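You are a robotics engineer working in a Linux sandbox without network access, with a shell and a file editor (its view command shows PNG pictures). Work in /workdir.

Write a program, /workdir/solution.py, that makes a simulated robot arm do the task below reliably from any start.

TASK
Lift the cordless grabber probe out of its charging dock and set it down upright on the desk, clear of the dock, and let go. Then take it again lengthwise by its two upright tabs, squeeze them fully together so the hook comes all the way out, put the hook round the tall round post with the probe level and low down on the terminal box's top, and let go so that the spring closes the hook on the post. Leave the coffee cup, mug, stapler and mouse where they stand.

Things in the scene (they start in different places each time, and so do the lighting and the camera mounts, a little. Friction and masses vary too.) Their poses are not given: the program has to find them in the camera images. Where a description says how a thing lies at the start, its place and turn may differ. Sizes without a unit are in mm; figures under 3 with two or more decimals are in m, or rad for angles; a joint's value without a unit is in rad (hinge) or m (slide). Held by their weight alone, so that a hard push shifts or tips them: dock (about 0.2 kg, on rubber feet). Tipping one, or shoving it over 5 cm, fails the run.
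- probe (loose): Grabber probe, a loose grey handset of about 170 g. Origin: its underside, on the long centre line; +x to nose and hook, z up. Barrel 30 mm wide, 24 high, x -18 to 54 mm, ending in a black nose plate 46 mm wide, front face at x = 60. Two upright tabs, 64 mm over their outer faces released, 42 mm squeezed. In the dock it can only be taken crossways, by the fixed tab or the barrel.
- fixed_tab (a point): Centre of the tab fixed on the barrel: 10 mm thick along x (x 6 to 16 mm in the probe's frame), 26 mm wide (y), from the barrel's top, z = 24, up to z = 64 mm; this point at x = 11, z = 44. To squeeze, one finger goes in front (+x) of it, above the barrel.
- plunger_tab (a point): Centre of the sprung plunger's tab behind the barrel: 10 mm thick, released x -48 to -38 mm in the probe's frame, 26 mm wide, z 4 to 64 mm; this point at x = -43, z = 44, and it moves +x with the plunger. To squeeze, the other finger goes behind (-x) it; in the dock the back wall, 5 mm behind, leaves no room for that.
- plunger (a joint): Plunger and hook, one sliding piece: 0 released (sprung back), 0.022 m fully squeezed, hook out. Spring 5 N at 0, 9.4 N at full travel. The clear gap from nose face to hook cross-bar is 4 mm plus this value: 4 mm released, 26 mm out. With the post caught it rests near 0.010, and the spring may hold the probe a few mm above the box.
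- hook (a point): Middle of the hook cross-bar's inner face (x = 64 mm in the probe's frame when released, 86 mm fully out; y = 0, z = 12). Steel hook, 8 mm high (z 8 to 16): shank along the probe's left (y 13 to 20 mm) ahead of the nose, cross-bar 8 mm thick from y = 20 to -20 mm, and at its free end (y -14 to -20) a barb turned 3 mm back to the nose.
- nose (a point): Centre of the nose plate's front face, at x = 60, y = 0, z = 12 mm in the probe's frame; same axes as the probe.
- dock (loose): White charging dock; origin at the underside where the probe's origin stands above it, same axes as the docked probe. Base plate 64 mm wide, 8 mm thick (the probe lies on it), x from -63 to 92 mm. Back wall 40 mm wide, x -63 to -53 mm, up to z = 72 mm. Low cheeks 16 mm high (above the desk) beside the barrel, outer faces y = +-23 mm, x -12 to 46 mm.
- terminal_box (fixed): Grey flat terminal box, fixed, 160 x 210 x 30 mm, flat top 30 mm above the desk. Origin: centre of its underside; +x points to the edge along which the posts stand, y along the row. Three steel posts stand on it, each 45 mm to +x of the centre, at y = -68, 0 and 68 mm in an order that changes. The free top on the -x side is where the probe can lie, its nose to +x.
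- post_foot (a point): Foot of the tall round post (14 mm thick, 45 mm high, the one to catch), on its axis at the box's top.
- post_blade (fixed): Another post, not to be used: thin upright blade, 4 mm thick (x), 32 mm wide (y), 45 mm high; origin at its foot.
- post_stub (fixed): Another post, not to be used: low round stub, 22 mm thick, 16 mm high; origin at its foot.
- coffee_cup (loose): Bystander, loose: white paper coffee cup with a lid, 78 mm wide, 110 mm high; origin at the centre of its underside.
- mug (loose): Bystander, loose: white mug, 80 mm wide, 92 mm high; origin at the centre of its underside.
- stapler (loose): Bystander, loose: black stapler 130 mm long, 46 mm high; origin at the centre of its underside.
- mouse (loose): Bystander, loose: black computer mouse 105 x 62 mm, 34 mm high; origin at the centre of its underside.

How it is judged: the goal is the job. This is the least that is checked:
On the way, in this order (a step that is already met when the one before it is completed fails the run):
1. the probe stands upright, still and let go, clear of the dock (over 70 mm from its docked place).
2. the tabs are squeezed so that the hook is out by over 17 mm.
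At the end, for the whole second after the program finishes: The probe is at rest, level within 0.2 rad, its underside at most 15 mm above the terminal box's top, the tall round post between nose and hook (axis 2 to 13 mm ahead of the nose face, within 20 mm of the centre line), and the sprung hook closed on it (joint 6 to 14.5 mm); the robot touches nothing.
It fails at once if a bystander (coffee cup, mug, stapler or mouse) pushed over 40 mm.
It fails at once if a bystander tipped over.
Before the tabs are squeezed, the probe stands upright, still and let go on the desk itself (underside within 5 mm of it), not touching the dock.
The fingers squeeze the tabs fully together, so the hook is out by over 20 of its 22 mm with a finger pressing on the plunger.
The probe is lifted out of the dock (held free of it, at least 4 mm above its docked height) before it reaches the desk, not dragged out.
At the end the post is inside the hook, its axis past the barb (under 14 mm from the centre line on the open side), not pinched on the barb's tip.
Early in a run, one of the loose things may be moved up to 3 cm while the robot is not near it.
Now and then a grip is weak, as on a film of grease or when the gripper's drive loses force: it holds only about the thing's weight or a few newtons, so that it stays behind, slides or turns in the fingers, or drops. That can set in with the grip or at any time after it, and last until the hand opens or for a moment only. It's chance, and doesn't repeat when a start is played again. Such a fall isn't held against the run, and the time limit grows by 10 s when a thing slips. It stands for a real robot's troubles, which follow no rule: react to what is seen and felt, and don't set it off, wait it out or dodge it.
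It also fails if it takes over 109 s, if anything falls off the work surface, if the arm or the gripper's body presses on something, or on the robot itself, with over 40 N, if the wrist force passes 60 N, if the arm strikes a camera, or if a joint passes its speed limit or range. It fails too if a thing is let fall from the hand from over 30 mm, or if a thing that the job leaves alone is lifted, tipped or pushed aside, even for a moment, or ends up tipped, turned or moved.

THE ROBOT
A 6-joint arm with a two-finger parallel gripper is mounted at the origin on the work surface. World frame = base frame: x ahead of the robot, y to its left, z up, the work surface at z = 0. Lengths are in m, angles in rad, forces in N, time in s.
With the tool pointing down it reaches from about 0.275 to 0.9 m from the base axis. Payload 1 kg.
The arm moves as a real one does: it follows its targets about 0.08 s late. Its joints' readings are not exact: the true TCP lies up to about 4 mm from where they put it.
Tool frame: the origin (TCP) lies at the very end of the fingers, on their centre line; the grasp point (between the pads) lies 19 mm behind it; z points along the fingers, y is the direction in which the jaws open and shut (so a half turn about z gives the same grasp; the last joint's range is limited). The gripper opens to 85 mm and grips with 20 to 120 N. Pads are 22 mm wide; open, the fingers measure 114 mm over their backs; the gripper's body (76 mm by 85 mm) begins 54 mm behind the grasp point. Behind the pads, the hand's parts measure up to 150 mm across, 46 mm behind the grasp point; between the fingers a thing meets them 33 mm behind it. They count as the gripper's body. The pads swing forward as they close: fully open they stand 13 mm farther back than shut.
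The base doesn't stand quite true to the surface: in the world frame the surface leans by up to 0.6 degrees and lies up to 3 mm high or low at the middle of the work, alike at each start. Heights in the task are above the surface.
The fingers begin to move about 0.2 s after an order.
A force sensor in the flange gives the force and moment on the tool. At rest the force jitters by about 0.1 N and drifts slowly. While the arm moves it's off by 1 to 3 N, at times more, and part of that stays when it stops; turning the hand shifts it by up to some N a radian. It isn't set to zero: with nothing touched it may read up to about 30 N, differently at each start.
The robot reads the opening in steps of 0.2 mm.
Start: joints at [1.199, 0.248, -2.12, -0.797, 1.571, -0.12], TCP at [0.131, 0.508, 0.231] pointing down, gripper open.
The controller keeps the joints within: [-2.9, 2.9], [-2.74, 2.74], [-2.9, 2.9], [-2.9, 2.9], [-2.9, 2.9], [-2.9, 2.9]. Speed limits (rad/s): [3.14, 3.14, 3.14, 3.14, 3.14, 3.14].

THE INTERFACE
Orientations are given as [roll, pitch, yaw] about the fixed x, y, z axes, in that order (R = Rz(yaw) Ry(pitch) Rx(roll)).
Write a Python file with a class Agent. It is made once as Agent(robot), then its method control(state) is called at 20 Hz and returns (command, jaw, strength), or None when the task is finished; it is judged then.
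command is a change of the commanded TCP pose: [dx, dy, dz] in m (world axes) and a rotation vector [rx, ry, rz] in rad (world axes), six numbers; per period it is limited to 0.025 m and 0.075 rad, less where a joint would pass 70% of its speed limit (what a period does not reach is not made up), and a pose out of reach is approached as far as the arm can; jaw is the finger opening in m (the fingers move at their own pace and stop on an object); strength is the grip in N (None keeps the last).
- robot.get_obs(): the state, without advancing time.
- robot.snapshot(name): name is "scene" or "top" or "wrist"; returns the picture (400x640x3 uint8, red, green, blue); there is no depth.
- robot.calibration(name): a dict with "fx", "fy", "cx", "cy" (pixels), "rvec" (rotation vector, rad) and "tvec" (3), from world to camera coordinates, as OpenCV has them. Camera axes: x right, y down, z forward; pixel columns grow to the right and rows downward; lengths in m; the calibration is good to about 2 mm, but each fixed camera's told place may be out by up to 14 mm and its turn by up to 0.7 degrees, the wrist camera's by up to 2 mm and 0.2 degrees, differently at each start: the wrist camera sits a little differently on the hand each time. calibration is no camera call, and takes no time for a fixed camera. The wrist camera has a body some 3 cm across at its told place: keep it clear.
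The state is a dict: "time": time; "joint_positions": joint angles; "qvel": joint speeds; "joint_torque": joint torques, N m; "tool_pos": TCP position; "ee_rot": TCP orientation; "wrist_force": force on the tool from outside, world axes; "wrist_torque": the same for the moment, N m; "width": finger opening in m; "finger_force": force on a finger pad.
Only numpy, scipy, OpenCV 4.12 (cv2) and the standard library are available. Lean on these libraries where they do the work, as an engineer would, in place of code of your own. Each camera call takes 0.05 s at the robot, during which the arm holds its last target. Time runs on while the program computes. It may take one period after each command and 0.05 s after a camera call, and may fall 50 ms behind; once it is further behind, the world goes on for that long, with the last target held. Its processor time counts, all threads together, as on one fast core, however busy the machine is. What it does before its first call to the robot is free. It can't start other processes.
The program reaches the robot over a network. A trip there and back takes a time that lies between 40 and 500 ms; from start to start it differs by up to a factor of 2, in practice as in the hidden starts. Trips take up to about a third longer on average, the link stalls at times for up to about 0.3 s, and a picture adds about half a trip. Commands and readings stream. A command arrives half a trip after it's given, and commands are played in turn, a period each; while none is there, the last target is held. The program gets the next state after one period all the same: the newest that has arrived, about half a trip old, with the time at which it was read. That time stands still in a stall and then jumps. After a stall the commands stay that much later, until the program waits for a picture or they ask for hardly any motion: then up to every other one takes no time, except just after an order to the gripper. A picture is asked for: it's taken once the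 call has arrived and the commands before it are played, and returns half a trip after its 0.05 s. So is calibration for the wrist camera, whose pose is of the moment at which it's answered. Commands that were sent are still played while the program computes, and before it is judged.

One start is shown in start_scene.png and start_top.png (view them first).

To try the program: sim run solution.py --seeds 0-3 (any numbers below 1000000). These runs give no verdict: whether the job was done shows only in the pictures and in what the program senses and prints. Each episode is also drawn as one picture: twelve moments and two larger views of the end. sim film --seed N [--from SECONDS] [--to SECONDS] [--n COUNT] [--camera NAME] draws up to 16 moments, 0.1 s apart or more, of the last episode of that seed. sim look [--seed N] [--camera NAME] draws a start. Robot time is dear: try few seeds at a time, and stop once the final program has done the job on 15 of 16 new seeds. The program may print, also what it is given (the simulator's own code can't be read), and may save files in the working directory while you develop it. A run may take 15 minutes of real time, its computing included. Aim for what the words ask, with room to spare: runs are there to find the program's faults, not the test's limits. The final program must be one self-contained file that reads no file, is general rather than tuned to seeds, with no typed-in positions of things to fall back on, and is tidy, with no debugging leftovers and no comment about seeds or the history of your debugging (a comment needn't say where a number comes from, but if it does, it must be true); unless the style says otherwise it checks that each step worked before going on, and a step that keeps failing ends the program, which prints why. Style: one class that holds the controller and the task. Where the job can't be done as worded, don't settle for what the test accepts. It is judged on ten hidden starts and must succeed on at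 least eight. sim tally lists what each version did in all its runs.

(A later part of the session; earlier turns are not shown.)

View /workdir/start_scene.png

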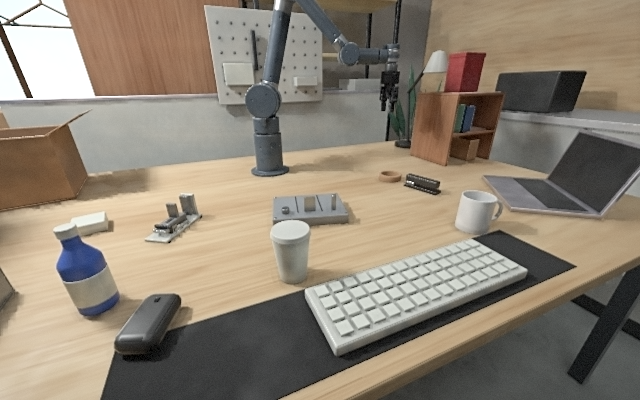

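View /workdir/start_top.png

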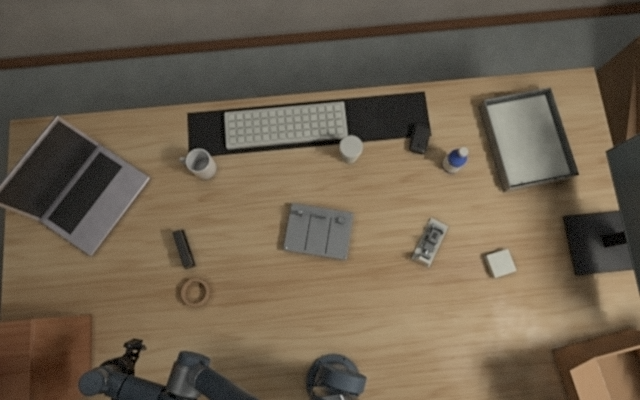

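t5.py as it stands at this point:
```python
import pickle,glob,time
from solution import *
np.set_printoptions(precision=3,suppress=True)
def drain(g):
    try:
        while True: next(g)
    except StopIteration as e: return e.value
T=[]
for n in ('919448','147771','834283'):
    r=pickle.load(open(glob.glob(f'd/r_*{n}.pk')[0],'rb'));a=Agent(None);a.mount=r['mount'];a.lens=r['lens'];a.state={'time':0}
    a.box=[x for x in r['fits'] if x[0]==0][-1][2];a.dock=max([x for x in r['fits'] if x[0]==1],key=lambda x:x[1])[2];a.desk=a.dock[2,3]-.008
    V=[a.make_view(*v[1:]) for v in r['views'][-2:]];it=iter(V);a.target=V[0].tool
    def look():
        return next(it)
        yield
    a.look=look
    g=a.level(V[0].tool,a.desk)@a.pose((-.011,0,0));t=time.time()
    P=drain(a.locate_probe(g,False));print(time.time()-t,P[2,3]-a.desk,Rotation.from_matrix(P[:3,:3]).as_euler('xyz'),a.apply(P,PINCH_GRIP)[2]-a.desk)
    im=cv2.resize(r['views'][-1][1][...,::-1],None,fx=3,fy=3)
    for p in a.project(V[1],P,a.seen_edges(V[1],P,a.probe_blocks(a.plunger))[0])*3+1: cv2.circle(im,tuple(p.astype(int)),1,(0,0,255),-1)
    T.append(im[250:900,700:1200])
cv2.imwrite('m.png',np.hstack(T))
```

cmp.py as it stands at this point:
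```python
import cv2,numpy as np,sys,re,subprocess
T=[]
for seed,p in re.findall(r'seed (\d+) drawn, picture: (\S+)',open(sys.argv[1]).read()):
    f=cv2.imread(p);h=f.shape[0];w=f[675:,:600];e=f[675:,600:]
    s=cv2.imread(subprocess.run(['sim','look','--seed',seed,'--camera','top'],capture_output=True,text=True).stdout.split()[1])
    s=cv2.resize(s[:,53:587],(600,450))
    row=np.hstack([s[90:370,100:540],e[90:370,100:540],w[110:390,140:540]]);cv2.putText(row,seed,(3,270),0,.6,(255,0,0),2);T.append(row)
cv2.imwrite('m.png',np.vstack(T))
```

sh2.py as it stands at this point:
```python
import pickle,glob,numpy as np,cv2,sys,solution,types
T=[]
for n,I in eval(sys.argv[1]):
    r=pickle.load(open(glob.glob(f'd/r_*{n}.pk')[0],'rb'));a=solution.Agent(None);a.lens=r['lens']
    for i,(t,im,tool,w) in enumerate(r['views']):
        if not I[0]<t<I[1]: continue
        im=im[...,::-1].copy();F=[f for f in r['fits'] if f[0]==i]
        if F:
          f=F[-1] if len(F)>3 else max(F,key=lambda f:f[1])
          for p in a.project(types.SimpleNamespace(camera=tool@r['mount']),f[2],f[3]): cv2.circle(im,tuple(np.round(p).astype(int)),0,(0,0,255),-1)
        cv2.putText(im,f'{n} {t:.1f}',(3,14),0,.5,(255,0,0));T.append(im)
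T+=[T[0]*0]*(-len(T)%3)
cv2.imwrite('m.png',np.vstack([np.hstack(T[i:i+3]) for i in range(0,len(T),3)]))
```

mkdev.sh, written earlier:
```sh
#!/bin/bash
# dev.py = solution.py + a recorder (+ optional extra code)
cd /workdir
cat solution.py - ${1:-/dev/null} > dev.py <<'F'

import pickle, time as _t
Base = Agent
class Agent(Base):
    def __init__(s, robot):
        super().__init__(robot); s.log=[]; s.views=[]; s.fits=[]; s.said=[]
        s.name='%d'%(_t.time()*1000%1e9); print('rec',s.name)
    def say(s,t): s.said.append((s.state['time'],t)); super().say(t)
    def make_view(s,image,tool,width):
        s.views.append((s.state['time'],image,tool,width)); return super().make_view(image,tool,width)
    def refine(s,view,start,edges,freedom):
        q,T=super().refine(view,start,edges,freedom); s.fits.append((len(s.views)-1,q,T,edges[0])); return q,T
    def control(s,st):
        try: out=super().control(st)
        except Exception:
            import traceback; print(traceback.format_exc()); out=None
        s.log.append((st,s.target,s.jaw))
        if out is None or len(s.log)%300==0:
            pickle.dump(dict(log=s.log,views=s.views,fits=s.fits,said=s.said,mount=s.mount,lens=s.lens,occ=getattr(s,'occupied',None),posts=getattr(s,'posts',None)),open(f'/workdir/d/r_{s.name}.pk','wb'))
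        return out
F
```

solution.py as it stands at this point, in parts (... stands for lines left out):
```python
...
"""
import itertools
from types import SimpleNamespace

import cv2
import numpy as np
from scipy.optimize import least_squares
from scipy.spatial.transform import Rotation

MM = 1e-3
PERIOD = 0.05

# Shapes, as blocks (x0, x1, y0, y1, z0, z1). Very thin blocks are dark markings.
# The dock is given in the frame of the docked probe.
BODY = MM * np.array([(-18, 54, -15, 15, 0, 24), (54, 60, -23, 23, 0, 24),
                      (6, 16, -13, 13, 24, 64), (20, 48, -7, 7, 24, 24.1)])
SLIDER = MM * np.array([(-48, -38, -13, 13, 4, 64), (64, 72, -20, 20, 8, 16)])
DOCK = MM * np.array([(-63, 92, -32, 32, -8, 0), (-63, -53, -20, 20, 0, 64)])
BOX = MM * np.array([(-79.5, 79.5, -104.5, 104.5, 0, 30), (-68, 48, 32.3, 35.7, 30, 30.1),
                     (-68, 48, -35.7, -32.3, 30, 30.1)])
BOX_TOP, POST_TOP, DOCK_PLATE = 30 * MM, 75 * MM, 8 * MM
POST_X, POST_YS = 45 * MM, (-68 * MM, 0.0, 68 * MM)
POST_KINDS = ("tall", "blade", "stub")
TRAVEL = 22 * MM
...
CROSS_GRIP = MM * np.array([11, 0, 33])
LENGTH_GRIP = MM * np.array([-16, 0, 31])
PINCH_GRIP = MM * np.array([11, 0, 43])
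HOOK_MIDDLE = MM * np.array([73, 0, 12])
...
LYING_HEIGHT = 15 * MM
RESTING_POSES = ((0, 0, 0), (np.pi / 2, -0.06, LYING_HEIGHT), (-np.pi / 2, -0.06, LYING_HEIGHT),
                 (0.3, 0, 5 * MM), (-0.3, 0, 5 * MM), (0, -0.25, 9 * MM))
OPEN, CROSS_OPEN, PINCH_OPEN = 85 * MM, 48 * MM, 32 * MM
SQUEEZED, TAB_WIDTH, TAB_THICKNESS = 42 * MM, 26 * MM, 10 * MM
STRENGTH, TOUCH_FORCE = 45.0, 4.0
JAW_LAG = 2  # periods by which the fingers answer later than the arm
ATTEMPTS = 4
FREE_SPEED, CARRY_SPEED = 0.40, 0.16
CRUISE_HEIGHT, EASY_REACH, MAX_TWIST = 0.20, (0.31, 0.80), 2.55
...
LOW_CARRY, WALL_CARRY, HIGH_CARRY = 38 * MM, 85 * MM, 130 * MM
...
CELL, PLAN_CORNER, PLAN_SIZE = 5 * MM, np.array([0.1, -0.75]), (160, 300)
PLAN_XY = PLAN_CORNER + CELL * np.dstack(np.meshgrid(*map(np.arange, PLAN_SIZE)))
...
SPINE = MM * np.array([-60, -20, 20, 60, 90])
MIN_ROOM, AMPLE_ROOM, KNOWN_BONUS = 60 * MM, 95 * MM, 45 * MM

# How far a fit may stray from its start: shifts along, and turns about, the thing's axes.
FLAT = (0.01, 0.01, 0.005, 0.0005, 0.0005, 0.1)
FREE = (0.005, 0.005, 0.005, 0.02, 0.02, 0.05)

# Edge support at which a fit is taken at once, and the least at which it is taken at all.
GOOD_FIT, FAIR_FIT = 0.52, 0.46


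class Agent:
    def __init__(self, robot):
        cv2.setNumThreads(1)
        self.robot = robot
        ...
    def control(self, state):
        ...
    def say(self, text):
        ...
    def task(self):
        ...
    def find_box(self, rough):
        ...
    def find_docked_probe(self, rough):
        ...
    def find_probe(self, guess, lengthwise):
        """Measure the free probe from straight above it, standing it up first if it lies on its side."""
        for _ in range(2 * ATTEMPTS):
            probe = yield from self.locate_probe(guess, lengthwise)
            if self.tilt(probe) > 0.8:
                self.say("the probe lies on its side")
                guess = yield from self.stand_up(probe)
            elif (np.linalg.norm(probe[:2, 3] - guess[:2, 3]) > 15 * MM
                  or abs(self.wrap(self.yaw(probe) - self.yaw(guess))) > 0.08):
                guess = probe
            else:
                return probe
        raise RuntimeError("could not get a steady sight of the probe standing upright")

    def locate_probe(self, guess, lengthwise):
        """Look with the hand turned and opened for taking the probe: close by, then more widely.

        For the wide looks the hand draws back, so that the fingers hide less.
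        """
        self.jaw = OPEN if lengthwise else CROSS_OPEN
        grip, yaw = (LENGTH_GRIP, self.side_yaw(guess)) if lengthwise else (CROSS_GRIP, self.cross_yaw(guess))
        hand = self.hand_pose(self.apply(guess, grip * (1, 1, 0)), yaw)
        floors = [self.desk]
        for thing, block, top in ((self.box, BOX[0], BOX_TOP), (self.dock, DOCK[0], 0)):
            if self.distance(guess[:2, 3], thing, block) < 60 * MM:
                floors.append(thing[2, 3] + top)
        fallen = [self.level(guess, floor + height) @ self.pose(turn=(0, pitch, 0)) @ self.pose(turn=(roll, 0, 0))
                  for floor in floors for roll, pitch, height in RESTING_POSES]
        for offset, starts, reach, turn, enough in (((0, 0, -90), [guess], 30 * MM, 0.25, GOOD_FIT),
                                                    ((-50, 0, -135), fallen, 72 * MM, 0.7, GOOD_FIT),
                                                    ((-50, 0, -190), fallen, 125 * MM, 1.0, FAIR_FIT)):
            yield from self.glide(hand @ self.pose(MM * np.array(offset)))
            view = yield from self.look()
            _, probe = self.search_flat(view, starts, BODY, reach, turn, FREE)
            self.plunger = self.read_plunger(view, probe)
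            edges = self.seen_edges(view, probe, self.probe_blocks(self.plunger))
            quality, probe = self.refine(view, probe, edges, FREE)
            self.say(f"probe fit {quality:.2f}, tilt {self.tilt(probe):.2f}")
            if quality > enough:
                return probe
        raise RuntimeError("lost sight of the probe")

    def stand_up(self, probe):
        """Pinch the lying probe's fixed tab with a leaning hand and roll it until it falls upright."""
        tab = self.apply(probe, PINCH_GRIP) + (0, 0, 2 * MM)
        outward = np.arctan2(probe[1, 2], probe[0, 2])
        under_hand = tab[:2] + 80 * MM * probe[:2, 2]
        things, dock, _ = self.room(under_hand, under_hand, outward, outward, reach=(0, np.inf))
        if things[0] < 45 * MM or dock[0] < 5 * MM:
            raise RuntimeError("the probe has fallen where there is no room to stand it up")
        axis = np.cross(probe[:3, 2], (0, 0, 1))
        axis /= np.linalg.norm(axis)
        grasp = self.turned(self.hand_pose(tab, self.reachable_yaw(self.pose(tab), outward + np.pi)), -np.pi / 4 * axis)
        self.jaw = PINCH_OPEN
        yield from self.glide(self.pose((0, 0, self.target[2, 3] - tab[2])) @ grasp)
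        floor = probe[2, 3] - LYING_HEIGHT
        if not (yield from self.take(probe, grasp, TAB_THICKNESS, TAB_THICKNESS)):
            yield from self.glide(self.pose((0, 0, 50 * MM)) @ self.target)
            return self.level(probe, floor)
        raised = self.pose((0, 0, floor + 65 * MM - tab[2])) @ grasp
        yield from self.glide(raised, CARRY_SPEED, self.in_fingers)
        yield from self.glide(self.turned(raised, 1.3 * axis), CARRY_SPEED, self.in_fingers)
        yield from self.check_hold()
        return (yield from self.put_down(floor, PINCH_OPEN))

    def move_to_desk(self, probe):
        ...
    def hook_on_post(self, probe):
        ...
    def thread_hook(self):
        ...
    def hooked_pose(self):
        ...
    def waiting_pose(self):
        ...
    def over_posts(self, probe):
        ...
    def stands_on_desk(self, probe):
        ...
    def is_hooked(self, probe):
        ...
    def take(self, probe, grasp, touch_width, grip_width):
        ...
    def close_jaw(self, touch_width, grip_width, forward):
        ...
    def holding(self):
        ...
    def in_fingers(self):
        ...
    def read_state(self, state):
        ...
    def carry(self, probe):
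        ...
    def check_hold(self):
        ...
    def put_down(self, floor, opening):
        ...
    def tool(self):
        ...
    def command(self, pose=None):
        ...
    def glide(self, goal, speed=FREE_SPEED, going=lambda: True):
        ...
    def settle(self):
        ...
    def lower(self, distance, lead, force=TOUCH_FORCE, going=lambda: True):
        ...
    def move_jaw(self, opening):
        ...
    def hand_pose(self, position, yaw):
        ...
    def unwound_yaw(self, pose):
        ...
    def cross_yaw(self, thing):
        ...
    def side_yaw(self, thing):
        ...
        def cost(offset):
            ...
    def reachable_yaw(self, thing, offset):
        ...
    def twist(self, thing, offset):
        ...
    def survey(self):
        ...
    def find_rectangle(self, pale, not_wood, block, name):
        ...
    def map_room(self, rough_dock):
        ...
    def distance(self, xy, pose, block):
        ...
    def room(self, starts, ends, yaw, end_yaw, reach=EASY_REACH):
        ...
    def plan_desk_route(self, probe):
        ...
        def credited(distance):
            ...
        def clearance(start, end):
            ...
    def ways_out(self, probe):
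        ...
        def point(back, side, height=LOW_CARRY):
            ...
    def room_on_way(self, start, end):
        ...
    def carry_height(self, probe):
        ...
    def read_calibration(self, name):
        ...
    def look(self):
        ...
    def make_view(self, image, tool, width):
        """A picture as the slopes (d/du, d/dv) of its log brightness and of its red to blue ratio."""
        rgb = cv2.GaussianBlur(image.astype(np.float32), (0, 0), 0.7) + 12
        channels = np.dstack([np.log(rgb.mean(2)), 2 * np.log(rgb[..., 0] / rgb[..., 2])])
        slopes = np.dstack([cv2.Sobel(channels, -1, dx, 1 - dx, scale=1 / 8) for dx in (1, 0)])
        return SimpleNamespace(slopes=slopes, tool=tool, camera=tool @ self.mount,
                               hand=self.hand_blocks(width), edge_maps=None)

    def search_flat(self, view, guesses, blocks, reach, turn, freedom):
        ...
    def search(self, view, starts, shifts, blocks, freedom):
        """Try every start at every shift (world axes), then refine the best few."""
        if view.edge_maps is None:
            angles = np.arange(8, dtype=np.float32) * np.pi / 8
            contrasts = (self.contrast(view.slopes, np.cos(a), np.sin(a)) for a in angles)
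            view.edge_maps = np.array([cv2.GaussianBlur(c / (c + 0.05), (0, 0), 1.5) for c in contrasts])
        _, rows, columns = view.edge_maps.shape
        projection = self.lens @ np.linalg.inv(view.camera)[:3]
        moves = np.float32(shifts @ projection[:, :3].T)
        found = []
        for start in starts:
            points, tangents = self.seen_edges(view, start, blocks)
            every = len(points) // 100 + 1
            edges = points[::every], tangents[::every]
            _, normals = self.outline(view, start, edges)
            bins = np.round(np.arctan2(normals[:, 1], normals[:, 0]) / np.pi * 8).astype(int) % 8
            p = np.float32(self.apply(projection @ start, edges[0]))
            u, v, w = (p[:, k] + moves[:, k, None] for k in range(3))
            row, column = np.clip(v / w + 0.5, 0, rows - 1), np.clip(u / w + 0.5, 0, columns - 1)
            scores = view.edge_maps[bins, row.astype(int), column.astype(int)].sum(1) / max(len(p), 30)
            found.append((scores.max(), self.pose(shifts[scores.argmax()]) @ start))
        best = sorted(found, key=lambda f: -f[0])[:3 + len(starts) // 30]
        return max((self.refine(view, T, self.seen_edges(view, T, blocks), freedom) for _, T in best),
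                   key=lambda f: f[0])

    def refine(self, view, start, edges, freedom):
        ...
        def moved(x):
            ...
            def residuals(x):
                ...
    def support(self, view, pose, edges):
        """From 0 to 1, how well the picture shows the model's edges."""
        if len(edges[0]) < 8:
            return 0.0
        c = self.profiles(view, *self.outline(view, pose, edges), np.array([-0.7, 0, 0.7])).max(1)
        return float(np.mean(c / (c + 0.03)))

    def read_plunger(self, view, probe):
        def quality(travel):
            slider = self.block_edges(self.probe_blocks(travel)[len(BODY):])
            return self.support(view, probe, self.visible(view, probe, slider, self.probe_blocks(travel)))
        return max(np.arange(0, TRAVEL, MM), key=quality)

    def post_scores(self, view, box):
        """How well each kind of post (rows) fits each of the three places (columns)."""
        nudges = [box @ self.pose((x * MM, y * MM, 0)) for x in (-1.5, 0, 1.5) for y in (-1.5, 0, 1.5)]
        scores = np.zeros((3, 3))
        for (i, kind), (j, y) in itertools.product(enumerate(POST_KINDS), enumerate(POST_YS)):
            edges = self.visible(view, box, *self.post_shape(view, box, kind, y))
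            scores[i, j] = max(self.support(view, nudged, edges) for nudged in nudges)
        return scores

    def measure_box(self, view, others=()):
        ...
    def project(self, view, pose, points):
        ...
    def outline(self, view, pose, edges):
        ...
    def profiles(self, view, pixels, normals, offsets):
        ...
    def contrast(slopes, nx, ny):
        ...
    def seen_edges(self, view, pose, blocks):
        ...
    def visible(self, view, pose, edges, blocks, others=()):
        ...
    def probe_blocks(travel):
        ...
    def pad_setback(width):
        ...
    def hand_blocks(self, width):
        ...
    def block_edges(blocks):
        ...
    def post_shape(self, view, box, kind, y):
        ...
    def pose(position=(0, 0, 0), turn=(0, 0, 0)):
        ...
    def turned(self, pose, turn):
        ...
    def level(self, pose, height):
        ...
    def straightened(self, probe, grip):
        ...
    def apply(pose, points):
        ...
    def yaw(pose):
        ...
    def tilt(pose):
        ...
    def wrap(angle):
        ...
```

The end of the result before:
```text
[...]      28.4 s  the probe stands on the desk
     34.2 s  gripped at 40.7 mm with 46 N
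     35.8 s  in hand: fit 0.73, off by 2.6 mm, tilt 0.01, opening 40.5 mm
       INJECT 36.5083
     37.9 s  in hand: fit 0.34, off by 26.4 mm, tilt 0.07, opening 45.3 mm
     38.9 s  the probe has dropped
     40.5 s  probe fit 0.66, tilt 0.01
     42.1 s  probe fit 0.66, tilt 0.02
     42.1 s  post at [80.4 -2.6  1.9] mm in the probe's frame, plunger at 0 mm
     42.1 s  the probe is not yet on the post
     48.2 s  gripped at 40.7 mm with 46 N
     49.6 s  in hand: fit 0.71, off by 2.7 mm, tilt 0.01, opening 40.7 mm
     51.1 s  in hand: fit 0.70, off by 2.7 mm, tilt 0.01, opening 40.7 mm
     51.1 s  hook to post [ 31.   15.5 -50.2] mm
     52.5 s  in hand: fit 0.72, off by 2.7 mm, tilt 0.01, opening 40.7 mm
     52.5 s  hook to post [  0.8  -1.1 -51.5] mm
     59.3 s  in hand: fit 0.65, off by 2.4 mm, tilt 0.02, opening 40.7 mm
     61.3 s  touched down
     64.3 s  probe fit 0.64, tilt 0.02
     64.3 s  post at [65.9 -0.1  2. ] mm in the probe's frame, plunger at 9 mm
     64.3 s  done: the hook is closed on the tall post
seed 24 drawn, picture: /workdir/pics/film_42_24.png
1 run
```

```bash
cd /workdir; python3 - <<'E'
s=open('solution.py').read()
a=s.index("        floors = [self.desk]"); b=s.index("        for offset, starts, reach")
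s=s[:a]+'''        floors = [self.desk]
        if self.distance(guess[:2, 3], self.box, BOX[0]) < 80 * MM:
            floors.append(self.box[2, 3] + BOX_TOP)
        fallen = [self.level(guess, floor + height) @ self.pose(turn=(0, pitch, 0)) @ self.pose(turn=(roll, 0, 0))
                  for floor in floors for roll, pitch, height in RESTING_POSES]
        if self.distance(guess[:2, 3], self.dock, DOCK[0]) < 60 * MM:
            fallen.append(self.level(guess, self.dock[2, 3]))
'''+s[b:]
open('solution.py','w').write(s)
E
OMP_NUM_THREADS=1 python3 t5.py; awk 'length>120' solution.py; sim run solution.py --seeds 300-307 > f1.txt; grep -E "^seed.*ran|peaks|post at|done|giving|not yet|dropped|failed|without|side|Trace|Error" f1.txt; python3 cmp.py f1.txt
```

View /workdir/m.png

```text
  0.0 s  probe fit 0.45, tilt 0.07
  0.0 s  probe fit 0.74, tilt 1.57
3.7077057361602783 0.02187242831012003 [-1.574 -0.115  0.157] 0.02301385859761092
  0.0 s  probe fit 0.34, tilt 0.08
  0.0 s  probe fit 0.69, tilt 1.54
3.308516502380371 0.012611194832540862 [-1.543 -0.097 -0.327] 0.014868163695230818
  0.0 s  probe fit 0.30, tilt 0.02
  0.0 s  probe fit 0.70, tilt 1.55
3.9828805923461914 0.013560207551029086 [-1.549 -0.062 -0.449] 0.015182499688152804
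seed 300: ran (50.79 s, 2.18 s of it while the program computed)
  peaks (forces smoothed over 0.04 s; joint_speed as a share of its limit): {'wrist_N': 16.72, 'joint_speed': 0.38}
      4.1 s  box fit 0.78, tall post at y = 0 mm, margin 0.65
     49.1 s  post at [65.1  2.7  2.1] mm in the probe's frame, plunger at 8 mm
     49.1 s  done: the hook is closed on the tall post
seed 301: ran (86.11 s, 20.93 s of it while the program computed)
  peaks (forces smoothed over 0.04 s; joint_speed as a share of its limit): {'wrist_N': 14.54, 'joint_speed': 0.45}
      4.0 s  box fit 0.76, tall post at y = -68 mm, margin 0.56
     52.2 s  the probe lies on its side
     70.0 s  the grasp failed
     78.1 s  giving up: lost sight of the probe
seed 302: ran (50.4 s, 2.15 s of it while the program computed)
  peaks (forces smoothed over 0.04 s; joint_speed as a share of its limit): {'wrist_N': 18.51, 'joint_speed': 0.44}
      3.7 s  box fit 0.80, tall post at y = 68 mm, margin 0.80
     48.7 s  post at [66.2  1.1  1.1] mm in the probe's frame, plunger at 9 mm
     48.7 s  done: the hook is closed on the tall post
seed 303: ran (50.88 s, 2.2 s of it while the program computed)
  peaks (forces smoothed over 0.04 s; joint_speed as a share of its limit): {'wrist_N': 15.95, 'joint_speed': 0.39}
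      4.5 s  box fit 0.83, tall post at y = -68 mm, margin 0.49
     49.1 s  post at [65.7  1.5 -0.1] mm in the probe's frame, plunger at 9 mm
     49.1 s  done: the hook is closed on the tall post
seed 304: ran (48.96 s, 2.27 s of it while the program computed)
  peaks (forces smoothed over 0.04 s; joint_speed as a share of its limit): {'wrist_N': 19.55, 'joint_speed': 0.39}
      3.4 s  box fit 0.80, tall post at y = 68 mm, margin 0.77
     47.4 s  post at [65.5  2.8  0.1] mm in the probe's frame, plunger at 9 mm
     47.4 s  done: the hook is closed on the tall post
seed 305: ran (51.79 s, 2.12 s of it while the program computed)
  peaks (forces smoothed over 0.04 s; joint_speed as a share of its limit): {'wrist_N': 16.77, 'joint_speed': 0.38}
      3.9 s  box fit 0.80, tall post at y = 68 mm, margin 0.75
     50.1 s  post at [65.6  0.1 -0.6] mm in the probe's frame, plunger at 9 mm
     50.1 s  done: the hook is closed on the tall post
seed 306: ran (53.66 s, 2.19 s of it while the program computed)
  peaks (forces smoothed over 0.04 s; joint_speed as a share of its limit): {'wrist_N': 15.47, 'joint_speed': 0.37}
      4.3 s  box fit 0.81, tall post at y = -68 mm, margin 0.85
     52.0 s  post at [65.5  1.4  1. ] mm in the probe's frame, plunger at 9 mm
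     52.0 s  done: the hook is closed on the tall post
seed 307: ran (52.48 s, 2.16 s of it while the program computed)
  peaks (forces smoothed over 0.04 s; joint_speed as a share of its limit): {'wrist_N': 16.16, 'joint_speed': 0.4}
      4.1 s  box fit 0.81, tall post at y = 68 mm, margin 0.65
     50.8 s  post at [64.9  3.9  3.4] mm in the probe's frame, plunger at 8 mm
     50.8 s  done: the hook is closed on the tall post
```

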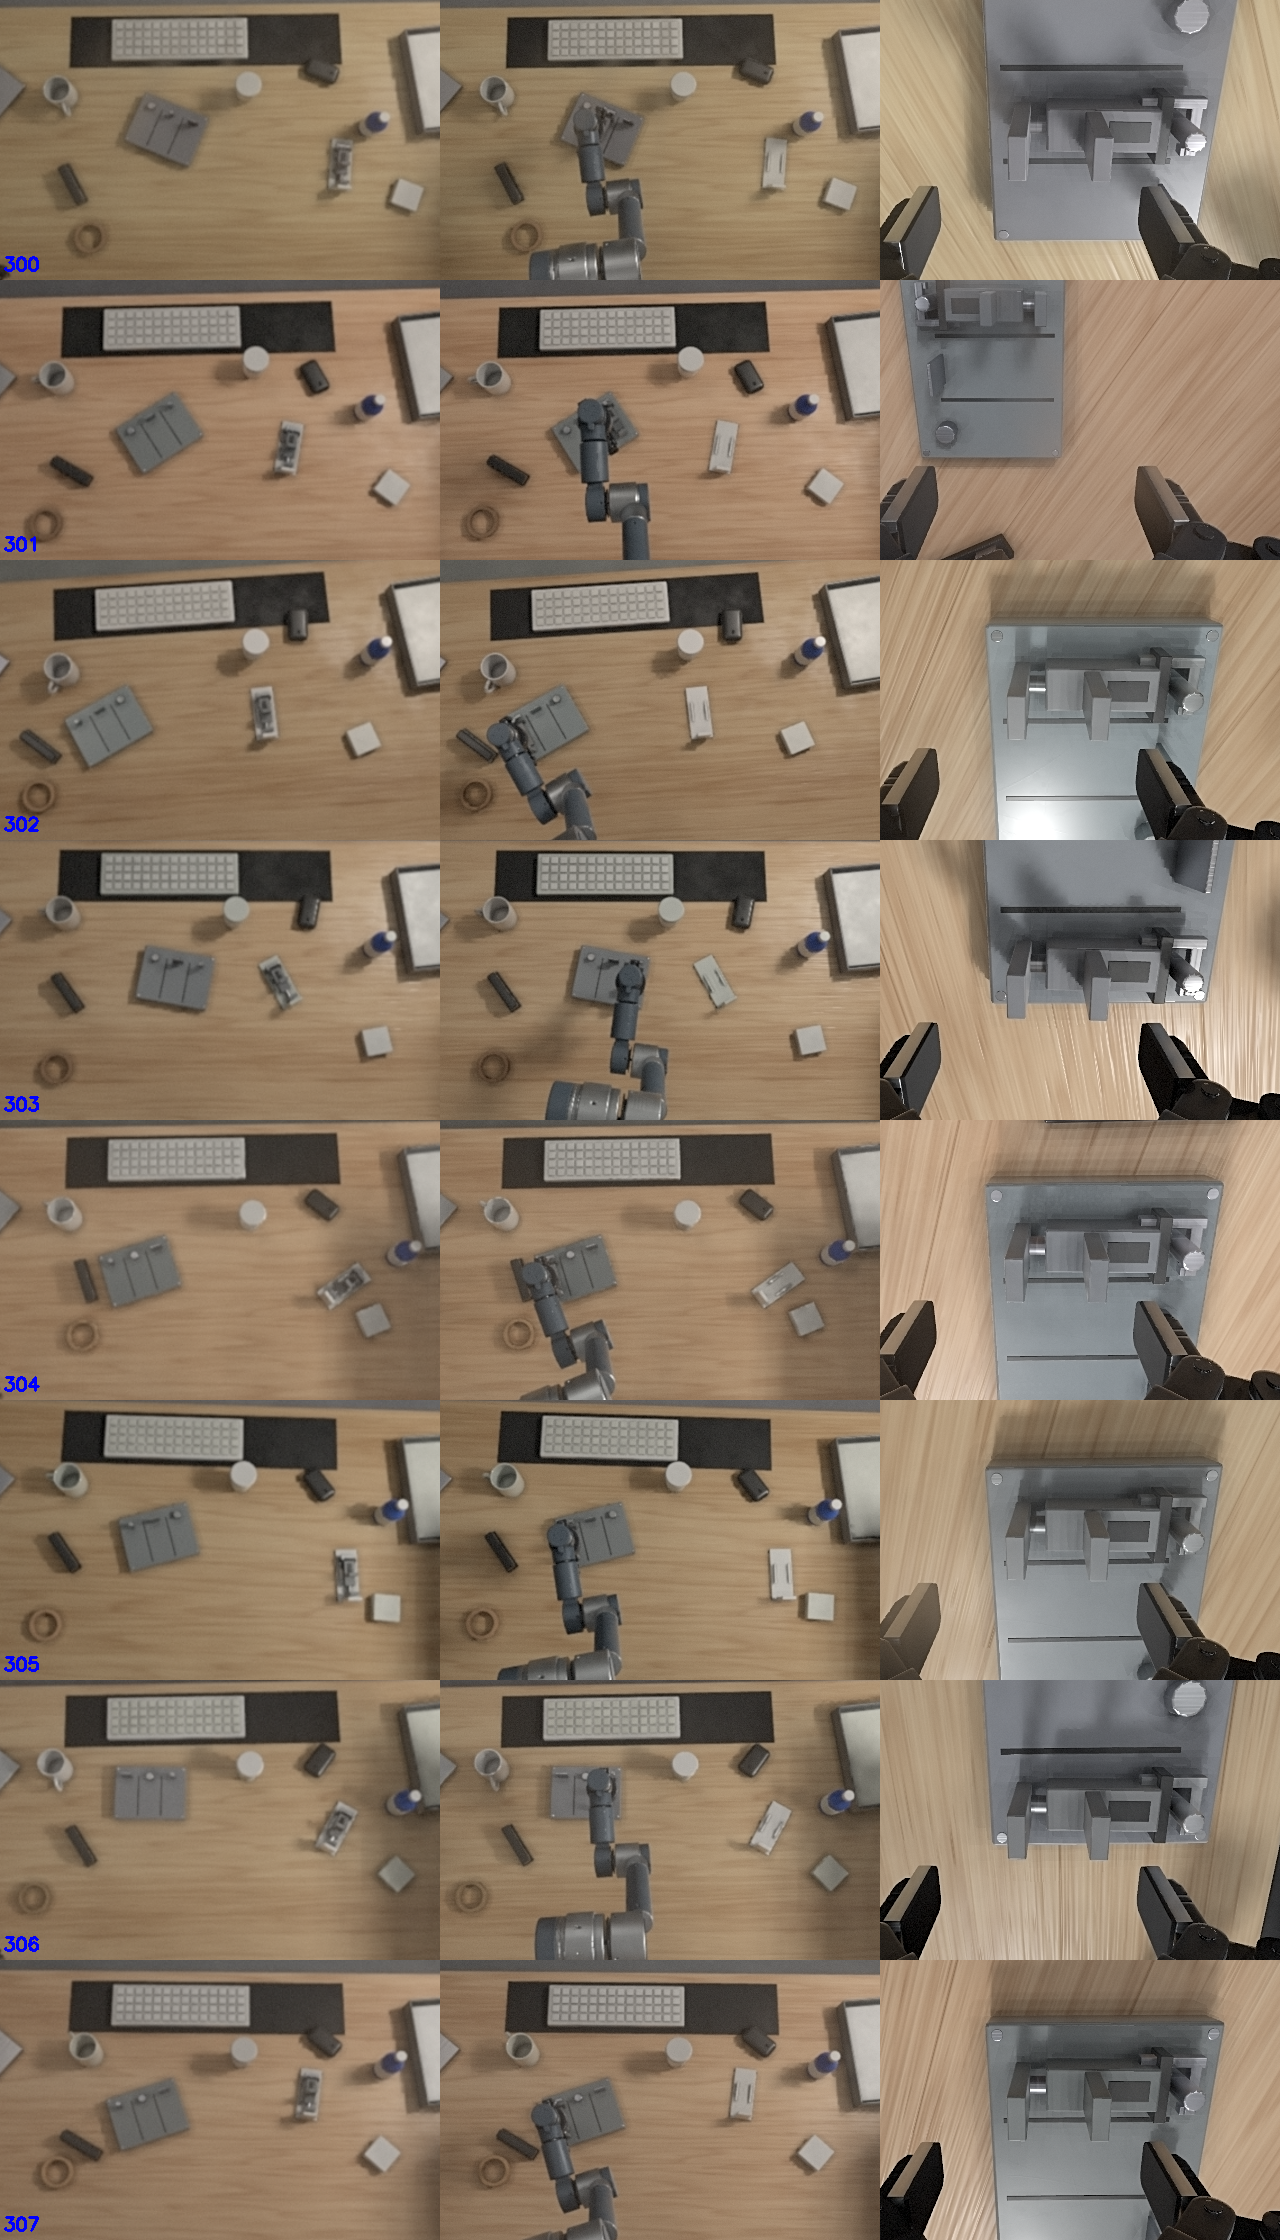

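```bash
cd /workdir; sed -n '/^seed 301: ran/,/^seed 302: ran/p' f1.txt; ./mkdev.sh; sim run dev.py --seeds 301 > o4.txt; grep -E "rec|probe fit|post at|done|giving" o4.txt; N=$(grep rec o4.txt | awk '{print $2}'); python3 sh2.py "[('$N',(37,56))]"
```

View /workdir/m.png

```text
seed 301: ran (86.11 s, 20.93 s of it while the program computed)
  peaks (forces smoothed over 0.04 s; joint_speed as a share of its limit): {'wrist_N': 14.54, 'joint_speed': 0.45}
  printed:
      4.0 s  box fit 0.76, tall post at y = -68 mm, margin 0.56
      7.8 s  dock fit 0.62
      9.4 s  probe fit 0.57, tilt 0.02
      9.4 s  the best low route has 83 mm of room
     14.4 s  gripped at 25.2 mm with 45 N
     15.6 s  in hand: fit 0.62, off by 1.8 mm, tilt 0.03, opening 25.2 mm
     18.2 s  in hand: fit 0.64, off by 1.0 mm, tilt 0.00, opening 25.2 mm
     21.3 s  touched down
     25.6 s  probe fit 0.59, tilt 0.01
     25.6 s  the probe stands on the desk
     31.0 s  gripped at 40.7 mm with 47 N
     32.8 s  in hand: fit 0.61, off by 1.1 mm, tilt 0.00, opening 40.5 mm
     35.0 s  in hand: fit 0.63, off by 0.9 mm, tilt 0.00, opening 40.5 mm
     35.0 s  hook to post [ 28.9  19.8 -48.8] mm
     36.4 s  in hand: fit 0.63, off by 0.9 mm, tilt 0.00, opening 40.5 mm
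     36.4 s  hook to post [ -0.3  -0.9 -49.2] mm
     42.3 s  in hand: fit 0.57, off by 1.1 mm, tilt 0.00, opening 40.5 mm
     44.2 s  touched down
     47.2 s  probe fit 0.51, tilt 0.02
     48.6 s  probe fit 0.49, tilt 1.57
     52.2 s  probe fit 0.59, tilt 1.57
     52.2 s  the probe lies on its side
     69.2 s  gripped at 0.2 mm with 0 N
     70.0 s  the grasp failed
     73.2 s  probe fit 0.43, tilt 0.10
     74.5 s  probe fit 0.38, tilt 1.59
     78.1 s  probe fit 0.39, tilt 1.60
     78.1 s  giving up: lost sight of the probe
seed 302: ran (50.4 s, 2.15 s of it while the program computed)
    rec 22172620750
      4.0 s  box fit 0.76, tall post at y = -68 mm, margin 0.58
      9.2 s  probe fit 0.57, tilt 0.03
     25.6 s  probe fit 0.59, tilt 0.02
     47.1 s  probe fit 0.50, tilt 0.03
     48.4 s  probe fit 0.48, tilt 1.57
     51.1 s  probe fit 0.49, tilt 1.56
     71.0 s  probe fit 0.53, tilt 0.03
     72.3 s  probe fit 0.50, tilt 0.02
     73.7 s  probe fit 0.34, tilt 1.60
     77.7 s  probe fit 0.41, tilt 1.58
     77.7 s  giving up: lost sight of the probe
```

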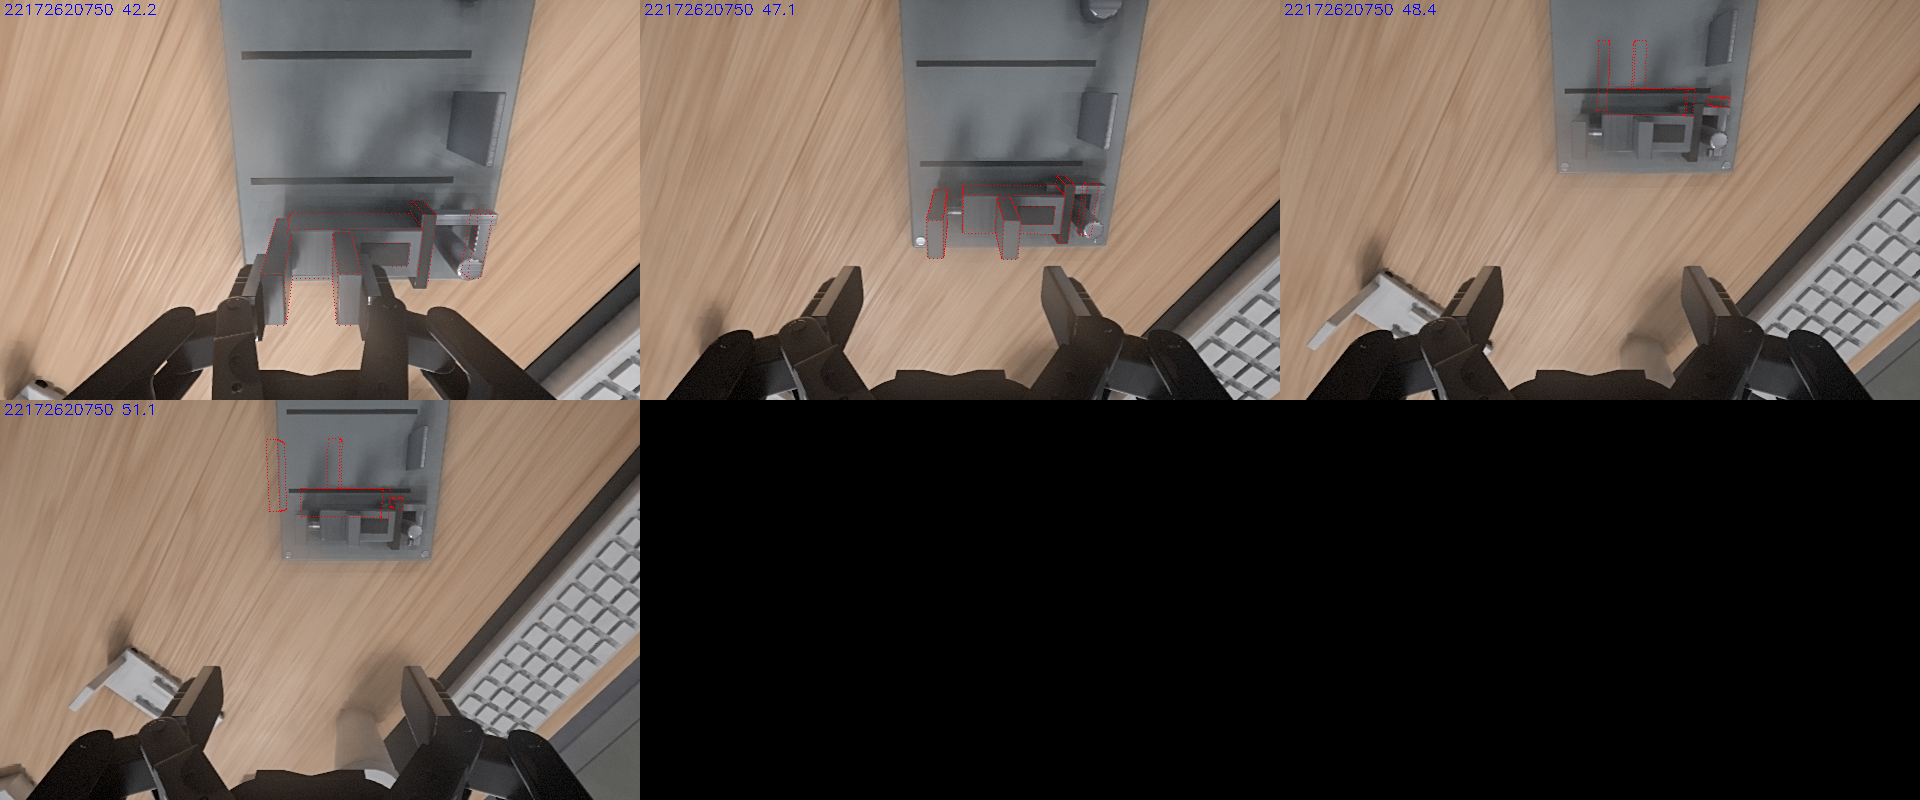

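```bash
cd /workdir; python3 - <<'E'
s=open('solution.py').read()
def rep(a,b):
    global s
    assert s.count(a)==1,(a,s.count(a))
    s=s.replace(a,b)
a=s.index("        for offset, starts, reach"); b=s.index("    def stand_up(")
s=s[:a]+'''        for offset, starts, reach, turn in (((0, 0, -90), [guess], 30 * MM, 0.25),
                                            ((-50, 0, -135), fallen, 72 * MM, 0.7),
                                            ((-50, 0, -190), fallen, 125 * MM, 0.9)):
            yield from self.glide(hand @ self.pose(MM * np.array(offset)))
            view = yield from self.look()
            quality, probe, self.plunger = max((self.fit_probe(view, start, reach, turn) for start in starts),
                                               key=lambda f: f[0])
            self.say(f"probe fit {quality:.2f}, tilt {self.tilt(probe):.2f}")
            if quality > (EXPECTED_FIT if self.agrees(probe, guess) else FAIR_FIT):
                return probe
        raise RuntimeError("lost sight of the probe")

    def agrees(self, probe, guess):
        apart = np.linalg.inv(guess) @ probe
        return np.linalg.norm(apart[:3, 3]) < 15 * MM and abs(self.yaw(apart)) < 0.08 and self.tilt(apart) < 0.15

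'''+s[b:]
rep("""            elif (np.linalg.norm(probe[:2, 3] - guess[:2, 3]) > 15 * MM
                  or abs(self.wrap(self.yaw(probe) - self.yaw(guess))) > 0.08):
                guess = probe
            else:
                return probe
""","""            elif self.agrees(probe, guess):
                return probe
            else:
                guess = probe
""")
a=s.index("    def read_plunger("); b=s.index("    def post_scores(")
s=s[:a]+'''    def fit_probe(self, view, guess, reach, turn):
        """Quality, pose and plunger travel of the free probe. Every part in sight must fit for a
        good quality, since the barrel alone would match any two lines."""
        _, probe = self.search_flat(view, [guess], BODY, reach, turn, FREE)

        def support(part, blocks):
            return self.support(view, probe, self.visible(view, probe, self.block_edges(part), blocks))

        options = [(travel, self.probe_blocks(travel)) for travel in np.arange(0, TRAVEL, MM)]
        travel, blocks = max(options, key=lambda o: support(o[1][len(BODY):], o[1]))
        _, probe = self.refine(view, probe, self.seen_edges(view, probe, blocks), FREE)
        parts = [part for part in (support(block[None], blocks) for block in blocks) if part > 0]
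        return (gmean(parts) if len(parts) >= 4 else 0.0), probe, travel

'''+s[b:]
rep("import Rotation\n","import Rotation\nfrom scipy.stats import gmean\n")
rep("best = sorted(found, key=lambda f: -f[0])[:3 + len(starts) // 30]","best = sorted(found, key=lambda f: -f[0])[:3]")
rep("GOOD_FIT, FAIR_FIT = 0.52, 0.46","GOOD_FIT, FAIR_FIT, EXPECTED_FIT = 0.52, 0.46, 0.40")
rep("""        rgb = cv2.GaussianBlur(image.astype(np.float32), (0, 0), 0.7) + 12
""","""        rgb = cv2.GaussianBlur(image.astype(np.float32), (0, 0), 0.7)
        haze = np.percentile(rgb[::4, ::4], 3)
        rgb = np.maximum(rgb - np.float32(haze), 0) + 16
""")
open('solution.py','w').write(s)
E
cat > t9.py <<'E'
import pickle,glob,time,sys
from multiprocessing import Pool
from solution import *
np.set_printoptions(precision=2,suppress=True,linewidth=170)
def one(f):
    r=pickle.load(open(f,'rb'));a=Agent(None);a.mount=r['mount'];a.lens=r['lens'];out=''
    box=[x for x in r['fits'] if x[0]==0][-1][2];dock=max([x for x in r['fits'] if x[0]==1],key=lambda x:x[1])[2];desk=dock[2,3]-.008
    prev=None
    for i,(t,im,tool,w) in enumerate(r['views']):
        msg=[m for tt,m in r['said'] if abs(tt-t)<1e-6 and m.startswith('probe fit')]
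        if not msg: continue
        v=a.make_view(im,tool,w);leng=w>.06 or any('stands on' in m and tt<=t for tt,m in r['said']);yaw=a.yaw(tool)-(np.pi/2 if leng else 0)
        F=[x for x in r['fits'] if x[0]==i];T=F[3][2] if len(F) in(4,8) else F[-1][2]
        if leng and abs(a.wrap(a.yaw(T)-yaw))>2: yaw+=np.pi
        wide=prev is not None and t-prev[0]<4.5 and tool[2,3]>prev[1][2,3]+.035 and np.linalg.norm(tool[:2,3]-prev[1][:2,3])<.06
        if not wide: G=a.pose(tool[:3,3]-(0,0,.09),(0,0,yaw))@a.pose((.016 if leng else -.011,0,0))
        prev=(t,tool)
        if not wide:
            q,P,tr=a.fit_probe(v,G,.03,.25)
            bad=[a.fit_probe(v,G@B,.02,.1)[0] for B in (a.pose((.02,0,0),(0,0,np.pi)),a.pose((0,.06,0)),a.pose((.045,0,0)))]
            out+=f' | {t:.0f} {msg[0][10:14]}->{q:.2f}{"" if a.agrees(P,G) else "!"} ({max(bad):.2f})'
        else:
            fl=[desk]+([box[2,3]+.03] if a.distance(G[:2,3],box,BOX[0])<.08 else [])
            t0=time.time();R=[a.fit_probe(v,a.level(G,z+h)@a.pose(turn=(0,p,0))@a.pose(turn=(ro,0,0)),.072,.7) for z in fl for ro,p,h in RESTING_POSES]
            b=max(R,key=lambda x:x[0]);out+=f'\n     WIDE {t:.0f} {msg[0]} -> tilt {a.tilt(b[1]):.2f} z {(b[1][2,3]-desk)*1e3:.0f} {np.array([x[0] for x in R])} {time.time()-t0:.1f}s\n'
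    return f[-9:-3]+out
if __name__=='__main__':
    with Pool(4) as p:
        for o in p.imap(one,sorted(glob.glob('d/r_2[0-2]?????????.pk'))): print(o)
E
OMP_NUM_THREADS=1 python3 t9.py
```

```text
480888 | 10 0.69->0.74 (0.46) | 30 0.65->0.72 (0.31) | 50 0.60->0.65 (0.37)
483226 | 8 0.70->0.73 (0.41) | 24 0.70->0.72 (0.32) | 44 0.58->0.61 (0.33)
627377 | 8 0.70->0.71 (0.37) | 24 0.71->0.74 (0.33) | 42 0.58->0.61 (0.32)
628173 | 8 0.72->0.75 (0.46) | 23 0.71->0.74 (0.35) | 41 0.58->0.62 (0.37)
791904 | 9 0.70->0.74 (0.44) | 30 0.65->0.71 (0.32) | 50 0.59->0.62 (0.35)
333923 | 8 0.68->0.70 (0.41) | 23 0.65->0.70 (0.34) | 40 0.54->0.59 (0.36)
293660 | 9 0.69->0.74 (0.44) | 26 0.66->0.72 (0.34) | 47 0.59->0.63 (0.40)
443678 | 8 0.69->0.73 (0.45) | 25 0.67->0.73 (0.35) | 42 0.56->0.63 (0.40)
834283 | 8 0.69->0.73 (0.38) | 17 0.34->0.33! (0.34)
     WIDE 18 probe fit 0.32 -> tilt 1.55 z 14 [0.38 0.22 0.73 0.28 0.4  0.38] 1.8s

919448 | 9 0.72->0.74 (0.42) | 20 0.40->0.42! (0.37)
     WIDE 21 probe fit 0.38 -> tilt 1.58 z 24 [0.38 0.42 0.74 0.25 0.44 0.38] 1.8s

968428 | 9 0.71->0.74 (0.47) | 18 0.70->0.72 (0.39) | 36 0.68->0.73 (0.33) | 49 0.66->0.70! (0.41) | 69 0.59->0.63 (0.35)
147771 | 10 0.71->0.77 (0.47) | 22 0.34->0.35! (0.41)
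     WIDE 23 probe fit 0.36 -> tilt 1.57 z 12 [0.38 0.51 0.75 0.33 0.36 0.37] 2.2s

432452 | 8 0.72->0.74 (0.42) | 17 0.44->0.33! (0.41)
     WIDE 18 probe fit 0.71, tilt 1.55 -> tilt 1.55 z 12 [0.3  0.29 0.72 0.28 0.31 0.32] 1.7s
 | 40 0.73->0.77 (0.34) | 50 0.73->0.76 (0.35) | 68 0.67->0.71 (0.31) | 89 0.58->0.62 (0.36)
450159 | 10 0.72->0.78 (0.46) | 19 0.75->0.80 (0.45) | 38 0.70->0.73 (0.39) | 62 0.62->0.64 (0.37)
456693 | 9 0.69->0.68 (0.42) | 20 0.21->0.16! (0.48)
     WIDE 21 probe fit 0.74, tilt 0.04 -> tilt 0.04 z -2 [0.76 0.32 0.2  0.65 0.75 0.64] 1.9s
 | 42 0.71->0.73 (0.35) | 53 0.55->0.51! (0.38) | 73 0.66->0.69 (0.44) | 96 0.61->0.62 (0.37)
664383 | 8 0.69->0.75 (0.38) | 15 0.68->0.73 (0.38) | 32 0.70->0.74 (0.36) | 41 0.31->0.30! (0.34)
     WIDE 43 probe fit 0.34, tilt 1.54 -> tilt 0.01 z 32 [0.25 0.31 0.28 0.35 0.35 0.39 0.68 0.31 0.39 0.4  0.39 0.34] 5.8s

467620 | 7 0.69->0.73 (0.42) | 23 0.70->0.77 (0.39) | 46 0.58->0.61 (0.39)
470280 | 9 0.69->0.71 (0.37) | 26 0.64->0.68 (0.33) | 47 0.58->0.60 (0.31)
528940 | 9 0.69->0.76 (0.47) | 29 0.71->0.75 (0.36) | 50 0.63->0.65 (0.34)
626206 | 8 0.70->0.72 (0.43) | 27 0.70->0.73 (0.30) | 53 0.60->0.61 (0.41)
112701 | 8 0.69->0.74 (0.38) | 25 0.69->0.72 (0.34) | 46 0.60->0.62 (0.32)
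112709 | 9 0.72->0.75 (0.40) | 29 0.70->0.73 (0.34) | 41 0.25->0.25! (0.33)
     WIDE 42 probe fit 0.65, tilt 0.00 -> tilt 0.00 z 29 [0.25 0.22 0.32 0.32 0.51 0.45 0.69 0.23 0.33 0.44 0.49 0.5 ] 6.2s
 | 46 0.66->0.69 (0.36) | 55 0.64->0.68 (0.34) | 77 0.63->0.64 (0.38)
246012 | 11 0.70->0.72 (0.42) | 30 0.68->0.72 (0.35) | 51 0.66->0.69 (0.39) | 74 0.60->0.63 (0.36)
607170 | 9 0.72->0.75 (0.40) | 29 0.69->0.73 (0.34) | 41 0.23->0.14! (0.33)
     WIDE 43 probe fit 0.36, tilt 1.64 -> tilt 0.03 z 31 [0.3  0.21 0.31 0.32 0.32 0.35 0.3  0.24 0.35 0.29 0.7  0.34] 4.9s

211913 | 9 0.72->0.75 (0.39) | 28 0.70->0.73 (0.34) | 41 0.66->0.70! (0.70) | 42 0.66->0.70 (0.34) | 64 0.64->0.65 (0.39)
620750 | 9 0.57->0.63 (0.31) | 26 0.59->0.66 (0.31) | 47 0.50->0.57 (0.34)
     WIDE 48 probe fit 0.48, tilt 1.57 -> tilt 0.02 z 29 [0.51 0.4  0.47 0.31 0.32 0.35 0.6  0.38 0.4  0.51 0.31 0.49] 6.0s

     WIDE 51 probe fit 0.49, tilt 1.56 -> tilt 0.02 z 26 [0.57 0.42 0.45 0.51 0.3  0.35 0.58 0.38 0.51 0.37 0.3  0.39] 4.8s
 | 71 0.53->0.61! (0.61) | 72 0.50->0.60 (0.32)
     WIDE 74 probe fit 0.34, tilt 1.60 -> tilt 0.02 z 25 [0.53 0.35 0.39 0.47 0.28 0.26 0.64 0.35 0.39 0.47 0.51 0.25] 5.0s

     WIDE 78 probe fit 0.41, tilt 1.58 -> tilt 0.02 z 23 [0.59 0.3  0.3  0.38 0.31 0.31 0.59 0.37 0.39 0.28 0.32 0.24] 4.2s
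```

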